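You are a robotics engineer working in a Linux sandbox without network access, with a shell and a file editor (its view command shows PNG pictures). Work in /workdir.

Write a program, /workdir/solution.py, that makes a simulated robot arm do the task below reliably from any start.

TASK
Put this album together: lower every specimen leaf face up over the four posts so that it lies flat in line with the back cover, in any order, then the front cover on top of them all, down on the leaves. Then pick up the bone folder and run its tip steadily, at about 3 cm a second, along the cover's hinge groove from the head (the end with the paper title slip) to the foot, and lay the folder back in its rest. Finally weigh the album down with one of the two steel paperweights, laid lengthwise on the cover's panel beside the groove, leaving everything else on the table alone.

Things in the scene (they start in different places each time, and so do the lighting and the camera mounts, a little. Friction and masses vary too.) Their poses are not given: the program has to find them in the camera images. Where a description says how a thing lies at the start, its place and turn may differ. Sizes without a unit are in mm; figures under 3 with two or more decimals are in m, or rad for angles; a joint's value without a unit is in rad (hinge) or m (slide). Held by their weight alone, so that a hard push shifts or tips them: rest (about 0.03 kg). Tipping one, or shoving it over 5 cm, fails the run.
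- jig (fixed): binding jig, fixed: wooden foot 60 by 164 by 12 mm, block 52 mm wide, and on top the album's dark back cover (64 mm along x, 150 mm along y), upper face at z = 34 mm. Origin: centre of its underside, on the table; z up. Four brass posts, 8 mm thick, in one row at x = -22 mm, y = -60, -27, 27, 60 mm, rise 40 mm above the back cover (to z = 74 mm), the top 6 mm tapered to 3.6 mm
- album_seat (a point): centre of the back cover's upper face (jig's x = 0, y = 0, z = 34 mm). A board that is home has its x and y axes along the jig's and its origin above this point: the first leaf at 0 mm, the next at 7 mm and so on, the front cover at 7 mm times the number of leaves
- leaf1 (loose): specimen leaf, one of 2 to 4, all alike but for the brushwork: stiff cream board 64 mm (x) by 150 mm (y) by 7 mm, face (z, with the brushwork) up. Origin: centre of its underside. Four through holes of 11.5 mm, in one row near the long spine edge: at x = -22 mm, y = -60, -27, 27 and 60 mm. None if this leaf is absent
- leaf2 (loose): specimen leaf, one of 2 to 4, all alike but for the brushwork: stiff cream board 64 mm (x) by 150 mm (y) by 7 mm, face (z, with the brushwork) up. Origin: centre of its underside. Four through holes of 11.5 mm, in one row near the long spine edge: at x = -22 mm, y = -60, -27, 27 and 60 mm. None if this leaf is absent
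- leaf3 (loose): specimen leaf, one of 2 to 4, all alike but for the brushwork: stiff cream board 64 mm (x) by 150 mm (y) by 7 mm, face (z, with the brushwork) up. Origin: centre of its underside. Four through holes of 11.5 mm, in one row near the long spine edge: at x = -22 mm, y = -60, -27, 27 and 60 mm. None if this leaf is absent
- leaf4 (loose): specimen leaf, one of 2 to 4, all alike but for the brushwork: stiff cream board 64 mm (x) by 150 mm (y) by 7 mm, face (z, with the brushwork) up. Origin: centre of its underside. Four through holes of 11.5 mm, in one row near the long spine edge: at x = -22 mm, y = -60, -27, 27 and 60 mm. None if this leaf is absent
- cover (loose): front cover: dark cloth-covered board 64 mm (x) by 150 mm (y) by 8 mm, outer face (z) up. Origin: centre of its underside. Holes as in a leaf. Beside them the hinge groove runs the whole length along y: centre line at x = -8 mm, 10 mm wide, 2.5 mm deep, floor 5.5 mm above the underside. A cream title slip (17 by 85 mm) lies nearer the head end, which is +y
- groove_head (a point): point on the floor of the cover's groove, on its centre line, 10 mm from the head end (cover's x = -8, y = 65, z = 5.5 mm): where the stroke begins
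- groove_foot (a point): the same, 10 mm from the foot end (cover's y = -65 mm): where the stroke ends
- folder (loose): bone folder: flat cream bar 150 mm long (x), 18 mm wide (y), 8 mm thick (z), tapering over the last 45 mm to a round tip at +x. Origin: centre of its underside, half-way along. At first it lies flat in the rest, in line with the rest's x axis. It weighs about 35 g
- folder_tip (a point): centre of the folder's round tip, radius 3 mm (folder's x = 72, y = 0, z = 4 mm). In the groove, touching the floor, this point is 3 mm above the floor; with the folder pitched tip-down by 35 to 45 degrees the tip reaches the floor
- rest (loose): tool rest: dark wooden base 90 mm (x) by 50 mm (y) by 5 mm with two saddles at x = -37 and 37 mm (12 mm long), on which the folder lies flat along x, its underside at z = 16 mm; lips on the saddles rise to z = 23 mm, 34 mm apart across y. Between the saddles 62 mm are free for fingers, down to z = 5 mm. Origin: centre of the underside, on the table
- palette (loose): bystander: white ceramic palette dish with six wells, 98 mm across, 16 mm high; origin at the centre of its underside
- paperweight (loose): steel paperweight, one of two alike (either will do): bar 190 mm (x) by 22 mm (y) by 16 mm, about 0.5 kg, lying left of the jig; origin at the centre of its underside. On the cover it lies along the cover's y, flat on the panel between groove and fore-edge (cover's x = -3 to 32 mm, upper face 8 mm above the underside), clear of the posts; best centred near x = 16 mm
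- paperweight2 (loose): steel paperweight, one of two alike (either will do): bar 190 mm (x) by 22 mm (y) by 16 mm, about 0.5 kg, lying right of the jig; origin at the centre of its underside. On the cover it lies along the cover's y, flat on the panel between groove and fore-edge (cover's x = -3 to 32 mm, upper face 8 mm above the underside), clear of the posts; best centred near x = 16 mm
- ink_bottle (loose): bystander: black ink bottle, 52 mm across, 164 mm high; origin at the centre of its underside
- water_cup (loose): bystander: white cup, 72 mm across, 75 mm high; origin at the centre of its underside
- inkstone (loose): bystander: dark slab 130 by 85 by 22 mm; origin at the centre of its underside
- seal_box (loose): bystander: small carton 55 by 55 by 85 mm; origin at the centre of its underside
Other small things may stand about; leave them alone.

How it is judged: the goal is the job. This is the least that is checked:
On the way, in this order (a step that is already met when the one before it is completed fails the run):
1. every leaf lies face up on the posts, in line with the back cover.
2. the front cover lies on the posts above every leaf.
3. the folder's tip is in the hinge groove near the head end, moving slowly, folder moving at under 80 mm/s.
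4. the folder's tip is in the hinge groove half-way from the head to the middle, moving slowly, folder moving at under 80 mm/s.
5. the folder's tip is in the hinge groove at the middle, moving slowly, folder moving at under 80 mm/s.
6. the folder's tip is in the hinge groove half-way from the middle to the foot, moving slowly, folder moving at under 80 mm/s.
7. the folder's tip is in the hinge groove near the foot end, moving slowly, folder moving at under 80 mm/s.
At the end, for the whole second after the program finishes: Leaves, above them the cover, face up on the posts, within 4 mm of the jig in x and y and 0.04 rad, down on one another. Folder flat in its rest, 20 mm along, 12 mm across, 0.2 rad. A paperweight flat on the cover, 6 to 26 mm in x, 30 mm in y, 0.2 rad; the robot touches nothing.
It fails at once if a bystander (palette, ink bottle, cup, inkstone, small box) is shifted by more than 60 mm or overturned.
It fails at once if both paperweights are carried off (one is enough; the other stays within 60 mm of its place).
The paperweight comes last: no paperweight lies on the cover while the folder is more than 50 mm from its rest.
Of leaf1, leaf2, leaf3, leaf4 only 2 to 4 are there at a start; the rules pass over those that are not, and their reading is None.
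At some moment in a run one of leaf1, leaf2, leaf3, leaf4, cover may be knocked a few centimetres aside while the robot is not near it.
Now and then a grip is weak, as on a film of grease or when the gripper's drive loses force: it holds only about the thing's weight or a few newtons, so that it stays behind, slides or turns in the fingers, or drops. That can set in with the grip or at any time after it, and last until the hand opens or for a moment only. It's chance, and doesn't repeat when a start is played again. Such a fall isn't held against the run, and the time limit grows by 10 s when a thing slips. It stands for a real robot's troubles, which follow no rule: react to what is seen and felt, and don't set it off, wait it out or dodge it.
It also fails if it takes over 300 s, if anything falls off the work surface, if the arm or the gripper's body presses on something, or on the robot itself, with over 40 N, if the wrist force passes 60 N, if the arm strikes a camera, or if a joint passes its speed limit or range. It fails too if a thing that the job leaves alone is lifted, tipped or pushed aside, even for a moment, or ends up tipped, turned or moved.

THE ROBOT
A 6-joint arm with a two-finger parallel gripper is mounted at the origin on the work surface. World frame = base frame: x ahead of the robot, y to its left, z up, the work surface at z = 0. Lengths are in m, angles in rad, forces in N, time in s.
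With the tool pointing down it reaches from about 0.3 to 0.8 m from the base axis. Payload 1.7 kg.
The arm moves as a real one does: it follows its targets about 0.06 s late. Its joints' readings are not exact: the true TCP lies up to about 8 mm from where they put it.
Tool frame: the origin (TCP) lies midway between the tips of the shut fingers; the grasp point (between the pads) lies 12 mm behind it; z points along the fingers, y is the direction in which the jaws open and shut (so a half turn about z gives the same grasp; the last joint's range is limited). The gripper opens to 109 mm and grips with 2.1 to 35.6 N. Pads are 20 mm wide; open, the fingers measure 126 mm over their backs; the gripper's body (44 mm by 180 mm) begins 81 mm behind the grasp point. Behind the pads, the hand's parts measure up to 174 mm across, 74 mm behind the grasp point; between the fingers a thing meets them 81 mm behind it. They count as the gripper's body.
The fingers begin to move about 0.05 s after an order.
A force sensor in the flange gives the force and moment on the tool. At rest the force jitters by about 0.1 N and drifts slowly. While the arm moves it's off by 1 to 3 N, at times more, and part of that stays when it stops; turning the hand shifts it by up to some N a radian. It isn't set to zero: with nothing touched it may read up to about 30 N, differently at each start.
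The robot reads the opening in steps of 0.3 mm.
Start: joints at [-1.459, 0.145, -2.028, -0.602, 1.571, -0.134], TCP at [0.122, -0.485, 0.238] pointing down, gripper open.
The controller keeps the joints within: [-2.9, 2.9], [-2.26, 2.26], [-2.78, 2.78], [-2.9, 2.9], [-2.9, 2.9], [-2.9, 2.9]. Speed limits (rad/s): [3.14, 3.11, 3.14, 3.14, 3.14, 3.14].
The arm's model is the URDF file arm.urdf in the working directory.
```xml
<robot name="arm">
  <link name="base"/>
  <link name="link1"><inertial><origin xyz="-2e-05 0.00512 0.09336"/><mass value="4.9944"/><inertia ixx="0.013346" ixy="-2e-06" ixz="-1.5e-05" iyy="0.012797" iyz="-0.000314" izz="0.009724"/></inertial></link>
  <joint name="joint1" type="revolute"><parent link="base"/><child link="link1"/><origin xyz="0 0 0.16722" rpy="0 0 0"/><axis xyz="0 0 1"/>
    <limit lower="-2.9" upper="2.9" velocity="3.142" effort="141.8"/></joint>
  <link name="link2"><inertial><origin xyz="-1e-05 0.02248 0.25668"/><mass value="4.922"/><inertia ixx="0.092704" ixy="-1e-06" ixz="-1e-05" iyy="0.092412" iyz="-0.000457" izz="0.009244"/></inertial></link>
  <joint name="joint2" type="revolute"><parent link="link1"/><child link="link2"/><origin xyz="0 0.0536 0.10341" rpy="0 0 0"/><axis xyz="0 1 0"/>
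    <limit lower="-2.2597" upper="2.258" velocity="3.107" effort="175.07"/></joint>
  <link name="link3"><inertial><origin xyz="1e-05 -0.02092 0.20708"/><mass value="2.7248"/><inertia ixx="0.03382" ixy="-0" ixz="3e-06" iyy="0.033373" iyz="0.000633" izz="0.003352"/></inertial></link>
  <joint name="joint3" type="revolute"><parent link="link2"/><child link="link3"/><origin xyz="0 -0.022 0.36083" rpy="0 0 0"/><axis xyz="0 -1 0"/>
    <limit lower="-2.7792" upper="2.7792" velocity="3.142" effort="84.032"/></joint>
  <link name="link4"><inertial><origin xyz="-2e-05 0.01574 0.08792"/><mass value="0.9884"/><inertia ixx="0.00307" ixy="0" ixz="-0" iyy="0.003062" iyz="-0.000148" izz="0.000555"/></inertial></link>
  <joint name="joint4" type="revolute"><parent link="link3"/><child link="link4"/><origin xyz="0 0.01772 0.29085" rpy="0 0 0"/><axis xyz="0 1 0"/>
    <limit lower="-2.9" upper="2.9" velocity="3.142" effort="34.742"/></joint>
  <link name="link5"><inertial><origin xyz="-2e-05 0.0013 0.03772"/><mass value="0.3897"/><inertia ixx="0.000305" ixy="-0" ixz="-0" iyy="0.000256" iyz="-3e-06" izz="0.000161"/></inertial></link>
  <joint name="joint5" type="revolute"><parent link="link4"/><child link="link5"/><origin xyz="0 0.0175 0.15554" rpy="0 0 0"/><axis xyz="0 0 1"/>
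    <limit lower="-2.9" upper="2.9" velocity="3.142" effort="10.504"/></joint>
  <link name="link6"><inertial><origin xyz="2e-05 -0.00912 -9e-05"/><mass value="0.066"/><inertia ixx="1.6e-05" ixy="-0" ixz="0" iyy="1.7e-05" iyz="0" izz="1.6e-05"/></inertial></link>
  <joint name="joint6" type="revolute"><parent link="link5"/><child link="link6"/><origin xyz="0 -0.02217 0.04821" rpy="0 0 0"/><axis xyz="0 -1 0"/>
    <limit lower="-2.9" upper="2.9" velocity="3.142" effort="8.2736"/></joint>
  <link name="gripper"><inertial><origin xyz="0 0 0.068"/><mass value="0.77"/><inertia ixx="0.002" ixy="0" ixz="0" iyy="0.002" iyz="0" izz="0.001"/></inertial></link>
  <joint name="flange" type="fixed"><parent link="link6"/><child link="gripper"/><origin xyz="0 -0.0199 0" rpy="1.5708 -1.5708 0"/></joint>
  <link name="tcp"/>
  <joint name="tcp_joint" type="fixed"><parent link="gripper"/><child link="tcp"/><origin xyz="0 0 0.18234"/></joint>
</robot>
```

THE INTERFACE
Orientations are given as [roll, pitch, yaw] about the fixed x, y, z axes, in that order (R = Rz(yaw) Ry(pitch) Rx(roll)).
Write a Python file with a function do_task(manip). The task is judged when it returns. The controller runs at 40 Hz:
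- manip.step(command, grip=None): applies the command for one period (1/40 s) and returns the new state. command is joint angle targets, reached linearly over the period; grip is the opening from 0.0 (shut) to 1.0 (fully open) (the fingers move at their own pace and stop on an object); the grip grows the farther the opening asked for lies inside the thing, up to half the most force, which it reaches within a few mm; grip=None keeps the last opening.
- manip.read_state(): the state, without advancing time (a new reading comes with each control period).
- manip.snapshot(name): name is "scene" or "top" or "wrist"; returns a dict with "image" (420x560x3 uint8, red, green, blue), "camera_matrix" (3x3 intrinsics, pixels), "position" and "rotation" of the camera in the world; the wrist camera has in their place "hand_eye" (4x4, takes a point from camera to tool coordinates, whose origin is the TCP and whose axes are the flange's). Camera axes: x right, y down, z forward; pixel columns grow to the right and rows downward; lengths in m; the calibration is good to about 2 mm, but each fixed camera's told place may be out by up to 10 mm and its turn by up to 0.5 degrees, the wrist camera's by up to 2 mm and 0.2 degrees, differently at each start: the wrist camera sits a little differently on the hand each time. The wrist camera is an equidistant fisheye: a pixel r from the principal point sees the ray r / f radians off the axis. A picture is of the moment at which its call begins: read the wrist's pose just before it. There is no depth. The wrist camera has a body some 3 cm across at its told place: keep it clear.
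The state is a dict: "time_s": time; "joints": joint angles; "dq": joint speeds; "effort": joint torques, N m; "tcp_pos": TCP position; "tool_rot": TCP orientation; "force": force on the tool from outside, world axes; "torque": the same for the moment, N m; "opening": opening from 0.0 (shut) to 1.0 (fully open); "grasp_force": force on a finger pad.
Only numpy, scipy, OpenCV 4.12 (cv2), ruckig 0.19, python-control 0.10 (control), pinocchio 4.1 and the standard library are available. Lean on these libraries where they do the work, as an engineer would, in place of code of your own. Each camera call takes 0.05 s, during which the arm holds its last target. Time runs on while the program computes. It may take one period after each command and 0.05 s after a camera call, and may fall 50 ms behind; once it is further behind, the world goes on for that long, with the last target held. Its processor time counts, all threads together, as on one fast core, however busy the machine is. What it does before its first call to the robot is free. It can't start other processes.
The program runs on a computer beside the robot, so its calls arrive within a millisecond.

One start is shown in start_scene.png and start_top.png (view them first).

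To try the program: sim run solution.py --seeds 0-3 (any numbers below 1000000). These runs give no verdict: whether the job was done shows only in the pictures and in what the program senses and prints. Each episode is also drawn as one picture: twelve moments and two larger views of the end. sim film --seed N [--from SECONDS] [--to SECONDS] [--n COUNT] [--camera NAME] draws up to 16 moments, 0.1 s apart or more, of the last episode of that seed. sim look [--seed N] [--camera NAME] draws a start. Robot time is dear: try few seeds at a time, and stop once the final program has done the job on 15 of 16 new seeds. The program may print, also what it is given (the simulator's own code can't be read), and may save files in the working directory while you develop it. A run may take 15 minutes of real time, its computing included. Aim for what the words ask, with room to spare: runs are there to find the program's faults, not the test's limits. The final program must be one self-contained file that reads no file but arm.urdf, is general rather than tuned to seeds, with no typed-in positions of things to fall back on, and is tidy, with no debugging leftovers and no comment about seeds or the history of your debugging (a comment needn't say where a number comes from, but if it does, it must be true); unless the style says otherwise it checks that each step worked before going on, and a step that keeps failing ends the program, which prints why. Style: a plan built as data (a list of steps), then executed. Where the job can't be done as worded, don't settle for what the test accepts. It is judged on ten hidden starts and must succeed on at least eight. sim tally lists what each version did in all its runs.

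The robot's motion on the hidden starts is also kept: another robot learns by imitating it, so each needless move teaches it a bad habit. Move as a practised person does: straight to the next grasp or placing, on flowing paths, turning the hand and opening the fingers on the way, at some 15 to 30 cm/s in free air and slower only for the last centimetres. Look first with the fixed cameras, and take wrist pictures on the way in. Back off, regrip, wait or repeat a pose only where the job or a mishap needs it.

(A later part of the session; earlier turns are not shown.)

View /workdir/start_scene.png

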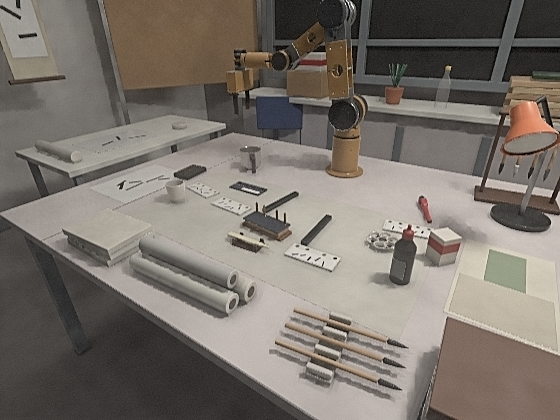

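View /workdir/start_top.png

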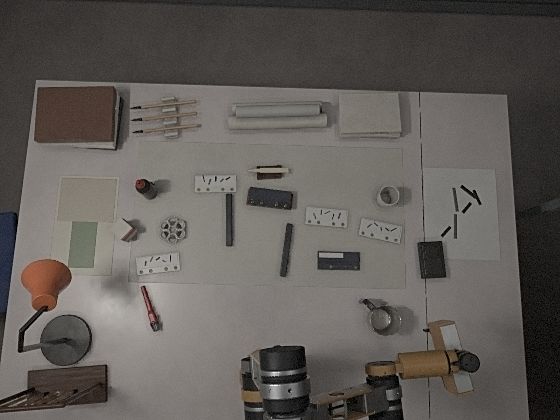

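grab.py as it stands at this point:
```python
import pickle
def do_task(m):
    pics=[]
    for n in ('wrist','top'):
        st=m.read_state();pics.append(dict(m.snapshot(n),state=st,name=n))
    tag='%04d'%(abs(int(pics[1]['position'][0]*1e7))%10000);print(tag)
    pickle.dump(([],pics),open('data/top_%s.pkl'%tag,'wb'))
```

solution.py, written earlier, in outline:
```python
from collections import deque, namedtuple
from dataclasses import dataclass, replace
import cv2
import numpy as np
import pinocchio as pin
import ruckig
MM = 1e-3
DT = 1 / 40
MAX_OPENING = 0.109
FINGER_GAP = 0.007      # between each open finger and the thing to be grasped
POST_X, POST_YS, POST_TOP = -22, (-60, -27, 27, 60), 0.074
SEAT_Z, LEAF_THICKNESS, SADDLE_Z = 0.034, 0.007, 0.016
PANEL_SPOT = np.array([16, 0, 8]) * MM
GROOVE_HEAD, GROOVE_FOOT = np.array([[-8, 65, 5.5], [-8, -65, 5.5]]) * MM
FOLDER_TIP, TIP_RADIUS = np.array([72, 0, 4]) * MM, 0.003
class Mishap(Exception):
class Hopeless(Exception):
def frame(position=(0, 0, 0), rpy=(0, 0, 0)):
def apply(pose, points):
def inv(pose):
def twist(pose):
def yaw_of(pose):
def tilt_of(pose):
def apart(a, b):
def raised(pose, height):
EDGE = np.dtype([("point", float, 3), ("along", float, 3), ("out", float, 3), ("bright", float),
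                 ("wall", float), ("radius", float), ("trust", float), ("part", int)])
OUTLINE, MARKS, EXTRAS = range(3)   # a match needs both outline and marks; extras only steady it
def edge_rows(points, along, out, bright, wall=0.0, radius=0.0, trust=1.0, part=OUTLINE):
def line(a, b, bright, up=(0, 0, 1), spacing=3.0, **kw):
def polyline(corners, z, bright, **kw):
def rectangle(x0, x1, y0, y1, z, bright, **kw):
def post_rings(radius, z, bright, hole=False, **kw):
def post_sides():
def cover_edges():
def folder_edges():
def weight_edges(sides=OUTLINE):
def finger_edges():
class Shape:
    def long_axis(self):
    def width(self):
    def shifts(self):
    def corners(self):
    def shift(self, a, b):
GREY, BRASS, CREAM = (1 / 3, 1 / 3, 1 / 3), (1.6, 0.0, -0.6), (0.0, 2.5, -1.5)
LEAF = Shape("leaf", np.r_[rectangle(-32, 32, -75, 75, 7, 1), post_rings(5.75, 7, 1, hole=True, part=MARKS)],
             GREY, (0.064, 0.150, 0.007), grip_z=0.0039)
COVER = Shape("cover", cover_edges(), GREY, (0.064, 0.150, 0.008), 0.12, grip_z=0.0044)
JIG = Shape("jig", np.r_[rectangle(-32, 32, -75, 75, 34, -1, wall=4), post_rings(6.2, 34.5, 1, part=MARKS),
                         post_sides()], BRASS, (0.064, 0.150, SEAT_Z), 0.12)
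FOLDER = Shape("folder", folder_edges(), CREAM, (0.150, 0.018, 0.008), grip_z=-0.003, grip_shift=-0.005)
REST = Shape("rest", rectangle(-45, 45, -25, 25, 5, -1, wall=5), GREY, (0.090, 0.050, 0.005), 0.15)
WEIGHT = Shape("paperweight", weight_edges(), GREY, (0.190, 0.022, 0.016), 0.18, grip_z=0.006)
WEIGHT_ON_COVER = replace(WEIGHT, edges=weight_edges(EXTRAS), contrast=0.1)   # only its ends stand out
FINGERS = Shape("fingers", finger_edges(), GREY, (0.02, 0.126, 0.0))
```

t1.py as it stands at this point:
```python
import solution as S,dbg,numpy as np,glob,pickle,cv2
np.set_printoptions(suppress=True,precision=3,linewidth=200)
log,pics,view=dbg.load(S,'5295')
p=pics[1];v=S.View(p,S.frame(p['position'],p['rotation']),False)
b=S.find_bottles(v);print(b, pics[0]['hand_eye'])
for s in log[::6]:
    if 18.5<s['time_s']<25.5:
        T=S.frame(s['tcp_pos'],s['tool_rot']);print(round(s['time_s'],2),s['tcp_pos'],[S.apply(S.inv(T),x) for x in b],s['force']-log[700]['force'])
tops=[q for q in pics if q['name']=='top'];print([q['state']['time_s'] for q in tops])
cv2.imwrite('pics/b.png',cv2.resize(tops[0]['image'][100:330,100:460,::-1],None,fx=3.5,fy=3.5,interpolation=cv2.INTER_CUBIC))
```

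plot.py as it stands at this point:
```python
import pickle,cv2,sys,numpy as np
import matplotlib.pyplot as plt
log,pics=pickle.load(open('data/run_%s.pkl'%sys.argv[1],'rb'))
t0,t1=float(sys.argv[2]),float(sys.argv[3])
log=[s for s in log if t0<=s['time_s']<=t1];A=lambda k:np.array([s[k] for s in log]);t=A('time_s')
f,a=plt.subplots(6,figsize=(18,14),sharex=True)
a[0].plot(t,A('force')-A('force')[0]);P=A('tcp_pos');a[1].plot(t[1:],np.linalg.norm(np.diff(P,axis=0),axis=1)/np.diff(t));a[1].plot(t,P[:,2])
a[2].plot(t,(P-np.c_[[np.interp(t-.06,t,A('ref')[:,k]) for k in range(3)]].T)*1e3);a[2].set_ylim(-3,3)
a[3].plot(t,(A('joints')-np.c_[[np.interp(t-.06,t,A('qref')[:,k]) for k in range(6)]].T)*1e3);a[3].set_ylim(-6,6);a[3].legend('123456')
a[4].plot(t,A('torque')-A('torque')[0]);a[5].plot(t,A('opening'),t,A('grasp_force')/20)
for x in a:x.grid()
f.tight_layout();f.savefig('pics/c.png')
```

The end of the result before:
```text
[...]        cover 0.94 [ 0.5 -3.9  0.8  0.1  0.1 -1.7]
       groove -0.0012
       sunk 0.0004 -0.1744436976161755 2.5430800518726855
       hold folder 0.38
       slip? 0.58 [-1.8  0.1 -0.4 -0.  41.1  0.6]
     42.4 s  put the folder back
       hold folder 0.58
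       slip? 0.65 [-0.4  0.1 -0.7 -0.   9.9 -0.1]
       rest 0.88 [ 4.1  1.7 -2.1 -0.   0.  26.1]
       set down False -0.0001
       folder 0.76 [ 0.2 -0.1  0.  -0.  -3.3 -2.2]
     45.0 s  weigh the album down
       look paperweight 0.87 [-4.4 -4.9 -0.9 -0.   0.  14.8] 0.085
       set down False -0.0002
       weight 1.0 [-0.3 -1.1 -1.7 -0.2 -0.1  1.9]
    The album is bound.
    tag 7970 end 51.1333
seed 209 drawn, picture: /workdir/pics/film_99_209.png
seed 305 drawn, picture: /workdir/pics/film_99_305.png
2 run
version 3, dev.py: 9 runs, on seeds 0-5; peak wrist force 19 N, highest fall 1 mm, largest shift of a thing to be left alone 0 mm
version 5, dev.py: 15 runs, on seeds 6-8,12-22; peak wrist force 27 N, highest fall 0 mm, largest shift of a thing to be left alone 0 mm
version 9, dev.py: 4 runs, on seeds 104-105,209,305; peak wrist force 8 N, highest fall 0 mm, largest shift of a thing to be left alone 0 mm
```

```bash
cd /workdir && for s in 303 304 306 307; do sim look --seed $s --camera top; done > /tmp/l.txt; cat /tmp/l.txt; python3 - <<'E'
import re,cv2,pickle,numpy as np
im=pickle.load(open('data/top_1641.pkl','rb'))[1][1]['image'][...,::-1]
for f in re.findall(r'/\S+png',open('/tmp/l.txt').read()):
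    a=cv2.resize(cv2.imread(f),(560,420));print(f,np.abs(a.astype(float)-im).mean())
E
```

```text
picture: /workdir/pics/look_2.png
picture: /workdir/pics/look_3.png
picture: /workdir/pics/look_4.png
picture: /workdir/pics/look_5.png
/workdir/pics/look_2.png 21.51419926303855
/workdir/pics/look_3.png 16.3468537414966
/workdir/pics/look_4.png 3.3433971088435372
/workdir/pics/look_5.png 25.857222222222223
```

```bash
cd /workdir && sim run solution.py --seeds 306,400-403 2>&1 | grep -v "drawn\|^  printed"; sim tally | tail -1
```

```text
seed 306: ran (48.89 s, 0.82 s of it while the program computed)
  peaks (forces smoothed over 0.04 s; joint_speed as a share of its limit): {'wrist_N': 12.77, 'joint_speed': 0.81}
      0.1 s  stack leaf 1
      8.1 s  stack leaf 2
     14.5 s  stack leaf 3
     20.7 s  stack the cover
     27.4 s  crease the hinge
     37.0 s  put the folder back
     39.5 s  weigh the album down
             it slipped from the fingers
     42.7 s  weigh the album down
    The album is bound.
seed 400: ran (41.94 s, 0.77 s of it while the program computed)
  peaks (forces smoothed over 0.04 s; joint_speed as a share of its limit): {'wrist_N': 7.4, 'joint_speed': 0.46}
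      0.1 s  stack leaf 1
      8.6 s  stack leaf 2
     15.6 s  stack the cover
     22.1 s  crease the hinge
     32.1 s  put the folder back
     34.4 s  weigh the album down
    The album is bound.
seed 401: ran (41.17 s, 0.77 s of it while the program computed)
  peaks (forces smoothed over 0.04 s; joint_speed as a share of its limit): {'wrist_N': 11.07, 'joint_speed': 0.63}
      0.1 s  stack leaf 1
      8.2 s  stack leaf 2
     15.3 s  stack the cover
     22.0 s  crease the hinge
     31.4 s  put the folder back
     33.8 s  weigh the album down
    The album is bound.
seed 402: ran (40.64 s, 0.77 s of it while the program computed)
  peaks (forces smoothed over 0.04 s; joint_speed as a share of its limit): {'wrist_N': 9.27, 'joint_speed': 0.58}
      0.1 s  stack leaf 1
      8.3 s  stack leaf 2
     14.7 s  stack the cover
     20.6 s  crease the hinge
     30.2 s  put the folder back
     32.8 s  weigh the album down
    The album is bound.
seed 403: ran (49.22 s, 0.79 s of it while the program computed)
  peaks (forces smoothed over 0.04 s; joint_speed as a share of its limit): {'wrist_N': 5.9, 'joint_speed': 0.66}
      0.1 s  stack leaf 1
      8.6 s  stack leaf 2
             it slipped from the fingers
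     12.0 s  stack leaf 2
     17.0 s  stack leaf 3
     23.2 s  stack the cover
     29.6 s  crease the hinge
     39.0 s  put the folder back
     41.6 s  weigh the album down
    The album is bound.
5 run
version 14, solution.py as it stands: 5 runs, on seeds 306,400-403; peak wrist force 13 N, highest fall 0 mm, largest shift of a thing to be left alone 0 mm
```

```bash
cd /workdir && sim run solution.py --seeds 404-409 2>&1 | grep -v "drawn\|^  printed"; sim tally | tail -1
```

```text
seed 404: ran (43.28 s, 0.75 s of it while the program computed)
  peaks (forces smoothed over 0.04 s; joint_speed as a share of its limit): {'wrist_N': 7.97, 'joint_speed': 0.62}
      0.1 s  stack leaf 1
      9.4 s  stack leaf 2
     15.8 s  stack the cover
     23.0 s  crease the hinge
     33.1 s  put the folder back
     35.7 s  weigh the album down
    The album is bound.
seed 405: ran (50.35 s, 0.75 s of it while the program computed)
  peaks (forces smoothed over 0.04 s; joint_speed as a share of its limit): {'wrist_N': 7.93, 'joint_speed': 0.58}
      0.1 s  stack leaf 1
      8.0 s  stack leaf 2
     14.1 s  stack leaf 3
     21.4 s  stack the cover
     28.5 s  crease the hinge
     39.1 s  put the folder back
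     42.4 s  weigh the album down
    The album is bound.
seed 406: ran (47.5 s, 0.75 s of it while the program computed)
  peaks (forces smoothed over 0.04 s; joint_speed as a share of its limit): {'wrist_N': 5.77, 'joint_speed': 0.49}
      0.1 s  stack leaf 1
      8.1 s  stack leaf 2
     15.4 s  stack leaf 3
     21.1 s  stack the cover
     27.5 s  crease the hinge
     37.1 s  put the folder back
     39.8 s  weigh the album down
    The album is bound.
seed 407: ran (53.36 s, 0.76 s of it while the program computed)
  peaks (forces smoothed over 0.04 s; joint_speed as a share of its limit): {'wrist_N': 7.23, 'joint_speed': 0.65}
      0.1 s  stack leaf 1
             it slipped from the fingers
      5.1 s  stack leaf 1
             it slipped from the fingers
      8.4 s  stack leaf 1
     15.0 s  stack leaf 2
     20.9 s  stack leaf 3
     26.6 s  stack the cover
     33.5 s  crease the hinge
     43.3 s  put the folder back
     45.6 s  weigh the album down
    The album is bound.
seed 408: ran (54.64 s, 0.82 s of it while the program computed)
  peaks (forces smoothed over 0.04 s; joint_speed as a share of its limit): {'wrist_N': 5.74, 'joint_speed': 0.6}
      0.1 s  stack leaf 1
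      8.3 s  stack leaf 2
     14.0 s  stack leaf 3
     20.2 s  stack leaf 4
             it slipped from the fingers
     24.0 s  stack leaf 4
     29.1 s  stack the cover
     35.0 s  crease the hinge
     44.3 s  put the folder back
     47.2 s  weigh the album down
    The album is bound.
seed 409: ran (55.81 s, 0.73 s of it while the program computed)
  peaks (forces smoothed over 0.04 s; joint_speed as a share of its limit): {'wrist_N': 7.44, 'joint_speed': 0.49}
      0.1 s  stack leaf 1
      8.6 s  stack leaf 2
     15.7 s  stack leaf 3
     22.3 s  stack leaf 4
     28.9 s  stack the cover
     36.6 s  crease the hinge
     46.1 s  put the folder back
     48.5 s  weigh the album down
    The album is bound.
6 run
version 14, solution.py as it stands: 11 runs, on seeds 306,400-409; peak wrist force 13 N, highest fall 1 mm, largest shift of a thing to be left alone 0 mm
```

```bash
cd /workdir && python3 - <<'E'
import pickle,numpy as np,glob
for f in sorted(glob.glob('data/run_*.pkl')):
    log,_=pickle.load(open(f,'rb'))
    o=np.array([s['opening']*109 for s in log]);g=np.array([s['grasp_force'] for s in log]);z=np.array([s['tcp_pos'][2]*1e3 for s in log]);c=np.array([s['g'] for s in log])*109
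    for i in range(12,len(log)):
        if 50<c[i]<56 and 50<o[i]<62.3<=o[i-1]<65 and g[i-10:i].max()>1:
            print(f[-8:-4],'%.1f'%log[i]['time_s'],'force',g[i-13:i+1].round(0),'z',(z[i-13:i+1]-z[i-13]).round(0))
E
sim run dev.py --seeds 407 | head -14
```

```text
5166 11.6 force [ 0.  1. 18. 18. 18. 18. 18. 13.  6.  5.  4.  4.  5.  0.] z [0. 0. 0. 0. 0. 0. 0. 0. 0. 0. 1. 2. 3. 5.]
5803 31.9 force [ 0.  0. 18. 18. 18. 18. 18. 18. 14. 12. 12. 12. 11.  0.] z [0. 0. 0. 0. 0. 0. 0. 0. 0. 0. 1. 2. 4. 6.]
6176 29.8 force [ 0.  0.  0.  0. 18. 18. 18. 18. 18. 16. 14. 13. 13.  6.] z [0. 0. 0. 0. 0. 0. 0. 0. 0. 0. 0. 0. 1. 2.]
6427 20.7 force [ 0.  0.  0. 18. 18. 18. 18. 18. 13.  6.  3.  2.  2.  0.] z [ 0. -0.  0.  0.  0.  0.  0.  0.  0.  0.  0.  1.  2.  4.]
6653 4.9 force [ 0. 18. 18. 18. 18. 18. 18. 11.  8.  8.  7.  7.  7.  0.] z [ 0. -0. -0. -0. -0. -0.  0. -0.  0.  1.  2.  3.  5.  8.]
9282 23.7 force [18. 18. 18. 18. 18. 18. 18. 18. 18. 18. 18. 18. 18.  0.] z [ 0. -0. -1. -2. -2. -3. -4. -4. -4. -4. -4. -3. -3. -2.]
seed 407: ran (47.12 s, 0.82 s of it while the program computed)
  peaks (forces smoothed over 0.04 s; joint_speed as a share of its limit): {'wrist_N': 8.1, 'joint_speed': 0.65}
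  printed:
      0.1 s  stack leaf 1
       look leaf 1.0 [-13.1   8.8  -4.3   2.3   0.1   5. ] 0.082
       grasp 0.11 [ 0.    -0.04   0.004] (0.007, 0.022, False)
       look2 0.85 [ 0.3 -0.1 -0.2  0.4 -0.   1.3]
       inhand 0.75 [ 0.1  0.1  0.   0.1  0.1 -2.1] 0.0636 17.8
       hold leaf 0.94
       jig 0.78 [-1.9 -4.3 -0.9  0.2  0.3  6.9]
       seat True [-0.8  0.   1.   0.4  2.1 -0.3]
       placed 0.94 [-0.  -0.2  0.8 -5.3  3.6 -1.4]
      8.8 s  stack leaf 2
       look leaf 1.0 [-2.2 -1.2 -0.3  0.7  0.   7.3] 0.08
```

```bash
cd /workdir && sim run solution.py --seeds 410-415 2>&1 | grep -v "drawn\|^  printed"; sim tally | grep "as it stands"; python3 - <<'E'
import glob,cv2,numpy as np,os
fs=[max(glob.glob('/workdir/pics/film_*_%d.png'%s),key=os.path.getmtime) for s in range(400,416)]
fs[7]=min(glob.glob('/workdir/pics/film_*_407.png'),key=os.path.getmtime)
ims=[cv2.putText(cv2.imread(f)[-450:-110,60:540].copy(),f[-7:-4],(5,330),0,.8,(0,255,0),2) for f in fs]
cv2.imwrite('/workdir/pics/a.png',np.vstack([np.hstack(ims[4*k:4*k+4]) for k in range(4)]))
E
```

View /workdir/pics/a.png

```text
seed 410: ran (1.53 s, 0.13 s of it while the program computed)
  peaks (forces smoothed over 0.04 s; joint_speed as a share of its limit): {'wrist_N': 0.02, 'joint_speed': 0.0}
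    Stopped: the top camera does not show the leaf.
seed 411: ran (53.82 s, 0.77 s of it while the program computed)
  peaks (forces smoothed over 0.04 s; joint_speed as a share of its limit): {'wrist_N': 8.46, 'joint_speed': 0.57}
      0.1 s  stack leaf 1
      8.8 s  stack leaf 2
     14.9 s  stack leaf 3
     21.9 s  stack leaf 4
     28.5 s  stack the cover
     33.9 s  crease the hinge
     43.7 s  put the folder back
     46.2 s  weigh the album down
    The album is bound.
seed 412: ran (42.18 s, 0.75 s of it while the program computed)
  peaks (forces smoothed over 0.04 s; joint_speed as a share of its limit): {'wrist_N': 5.56, 'joint_speed': 0.63}
      0.1 s  stack leaf 1
      8.3 s  stack leaf 2
     15.0 s  stack the cover
     21.9 s  crease the hinge
     31.8 s  put the folder back
     34.5 s  weigh the album down
    The album is bound.
seed 413: ran (46.6 s, 0.75 s of it while the program computed)
  peaks (forces smoothed over 0.04 s; joint_speed as a share of its limit): {'wrist_N': 6.27, 'joint_speed': 0.64}
      0.1 s  stack leaf 1
      8.3 s  stack leaf 2
     15.0 s  stack leaf 3
     21.3 s  stack the cover
     27.1 s  crease the hinge
     36.5 s  put the folder back
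     39.4 s  weigh the album down
    The album is bound.
seed 414: ran (43.08 s, 0.78 s of it while the program computed)
  peaks (forces smoothed over 0.04 s; joint_speed as a share of its limit): {'wrist_N': 10.38, 'joint_speed': 0.51}
      0.1 s  stack leaf 1
      8.0 s  stack leaf 2
     15.4 s  stack the cover
     22.5 s  crease the hinge
     32.9 s  put the folder back
     35.9 s  weigh the album down
    The album is bound.
seed 415: ran (42.71 s, 0.73 s of it while the program computed)
  peaks (forces smoothed over 0.04 s; joint_speed as a share of its limit): {'wrist_N': 15.42, 'joint_speed': 0.64}
      0.1 s  stack leaf 1
      8.3 s  stack leaf 2
     15.4 s  stack the cover
     21.7 s  crease the hinge
     32.0 s  put the folder back
     34.8 s  weigh the album down
    The album is bound.
6 run
version 14, solution.py as it stands: 17 runs, on seeds 306,400-415; peak wrist force 15 N, highest fall 1 mm, largest shift of a thing to be left alone 0 mm
Traceback (most recent call last):
  File "<stdin>", line 2, in <module>
ValueError: max() iterable argument is empty
```

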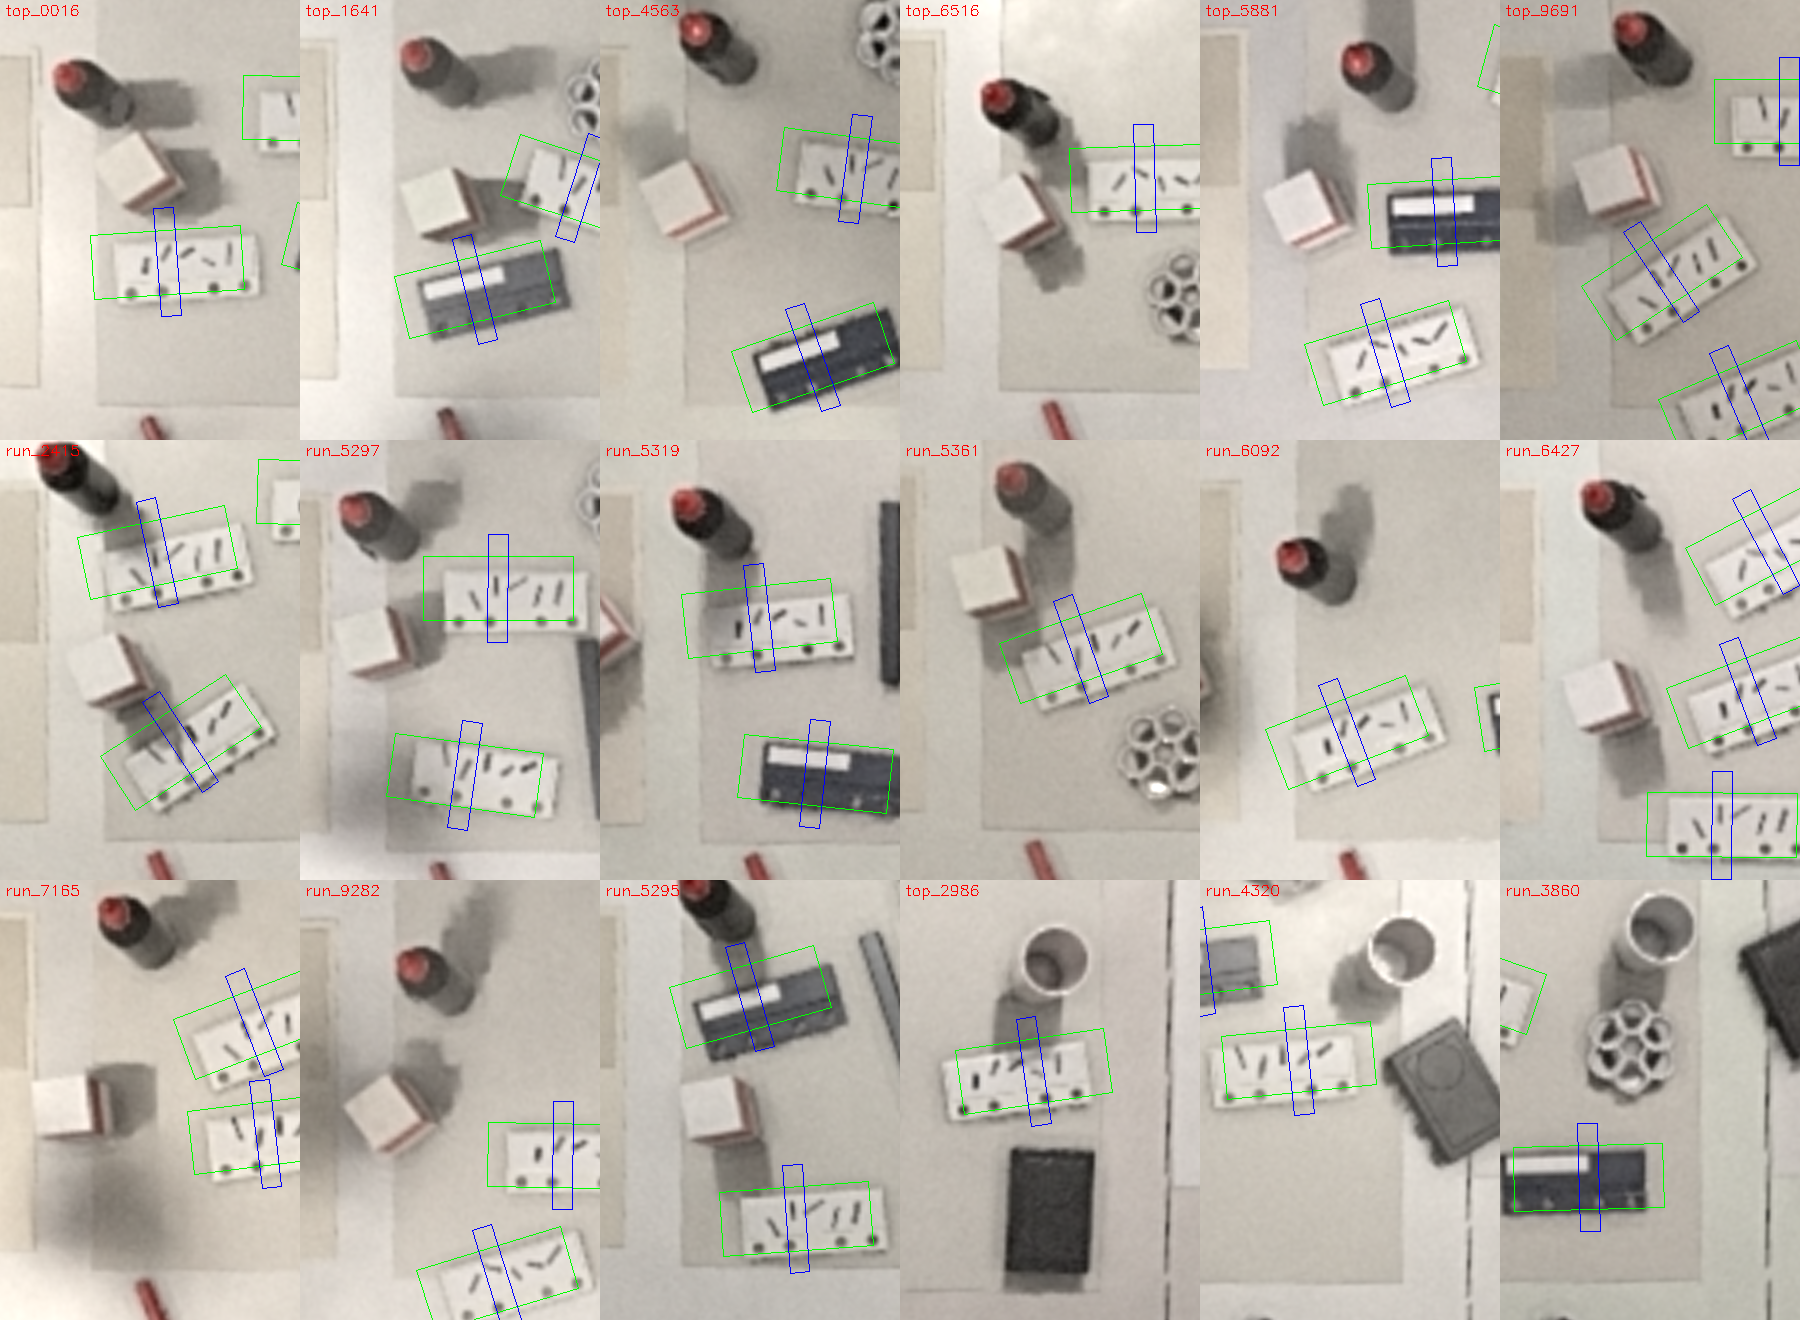

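```bash
cd /workdir && T=$(sim run grab.py --seeds 410 | sed -n 4p | tr -d ' '); echo $T; python3 - <<E
import solution as S,numpy as np,pickle,cv2,dbg,glob,os
from solution import *
np.set_printoptions(suppress=True,precision=3)
p=pickle.load(open('data/top_$T.pkl','rb'))[1][1];v=View(p,frame(p['position'],p['rotation']),False)
F=survey(v,LEAF,0,7)
for x in F:print(round(x.support,2),x.pose[:2,3],round(yaw_of(x.pose),2))
cv2.imwrite('pics/b.png',np.vstack([dbg.draw(S,v,LEAF,x.pose,5)[700:1500,600:2300] for x in F[1:3]]))
fs=[min(glob.glob('pics/film_*_%d.png'%s),key=os.path.getmtime) for s in [306,*range(400,416)] if s!=410]
ims=[cv2.putText(cv2.imread(f)[-450:-110,60:540].copy(),f[-7:-4],(5,330),0,.8,(0,255,0),2) for f in fs]
cv2.imwrite('pics/a.png',np.vstack([np.hstack(ims[4*k:4*k+4]) for k in range(4)]))
ims=[cv2.putText(cv2.resize(cv2.imread(f)[-330:-120,-490:-90],None,fx=1.2,fy=1.2),f[-7:-4],(5,20),0,.8,(0,255,0),2) for f in fs]
cv2.imwrite('pics/c.png',np.vstack([np.hstack(ims[4*k:4*k+4]) for k in range(4)]))
E
```

View /workdir/pics/b.png

View /workdir/pics/a.png

View /workdir/pics/c.png

```text
6768
1.0 [ 0.594 -0.351] -0.36
0.68 [0.436 0.419] 0.44
0.26 [ 0.509 -0.369] -0.43
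0.25 [ 0.422 -0.329] 2.64
0.2 [ 0.638 -0.023] 3.12
0.08 [ 0.64  -0.023] 0.01
0.04 [ 0.589 -0.505] -1.57
```

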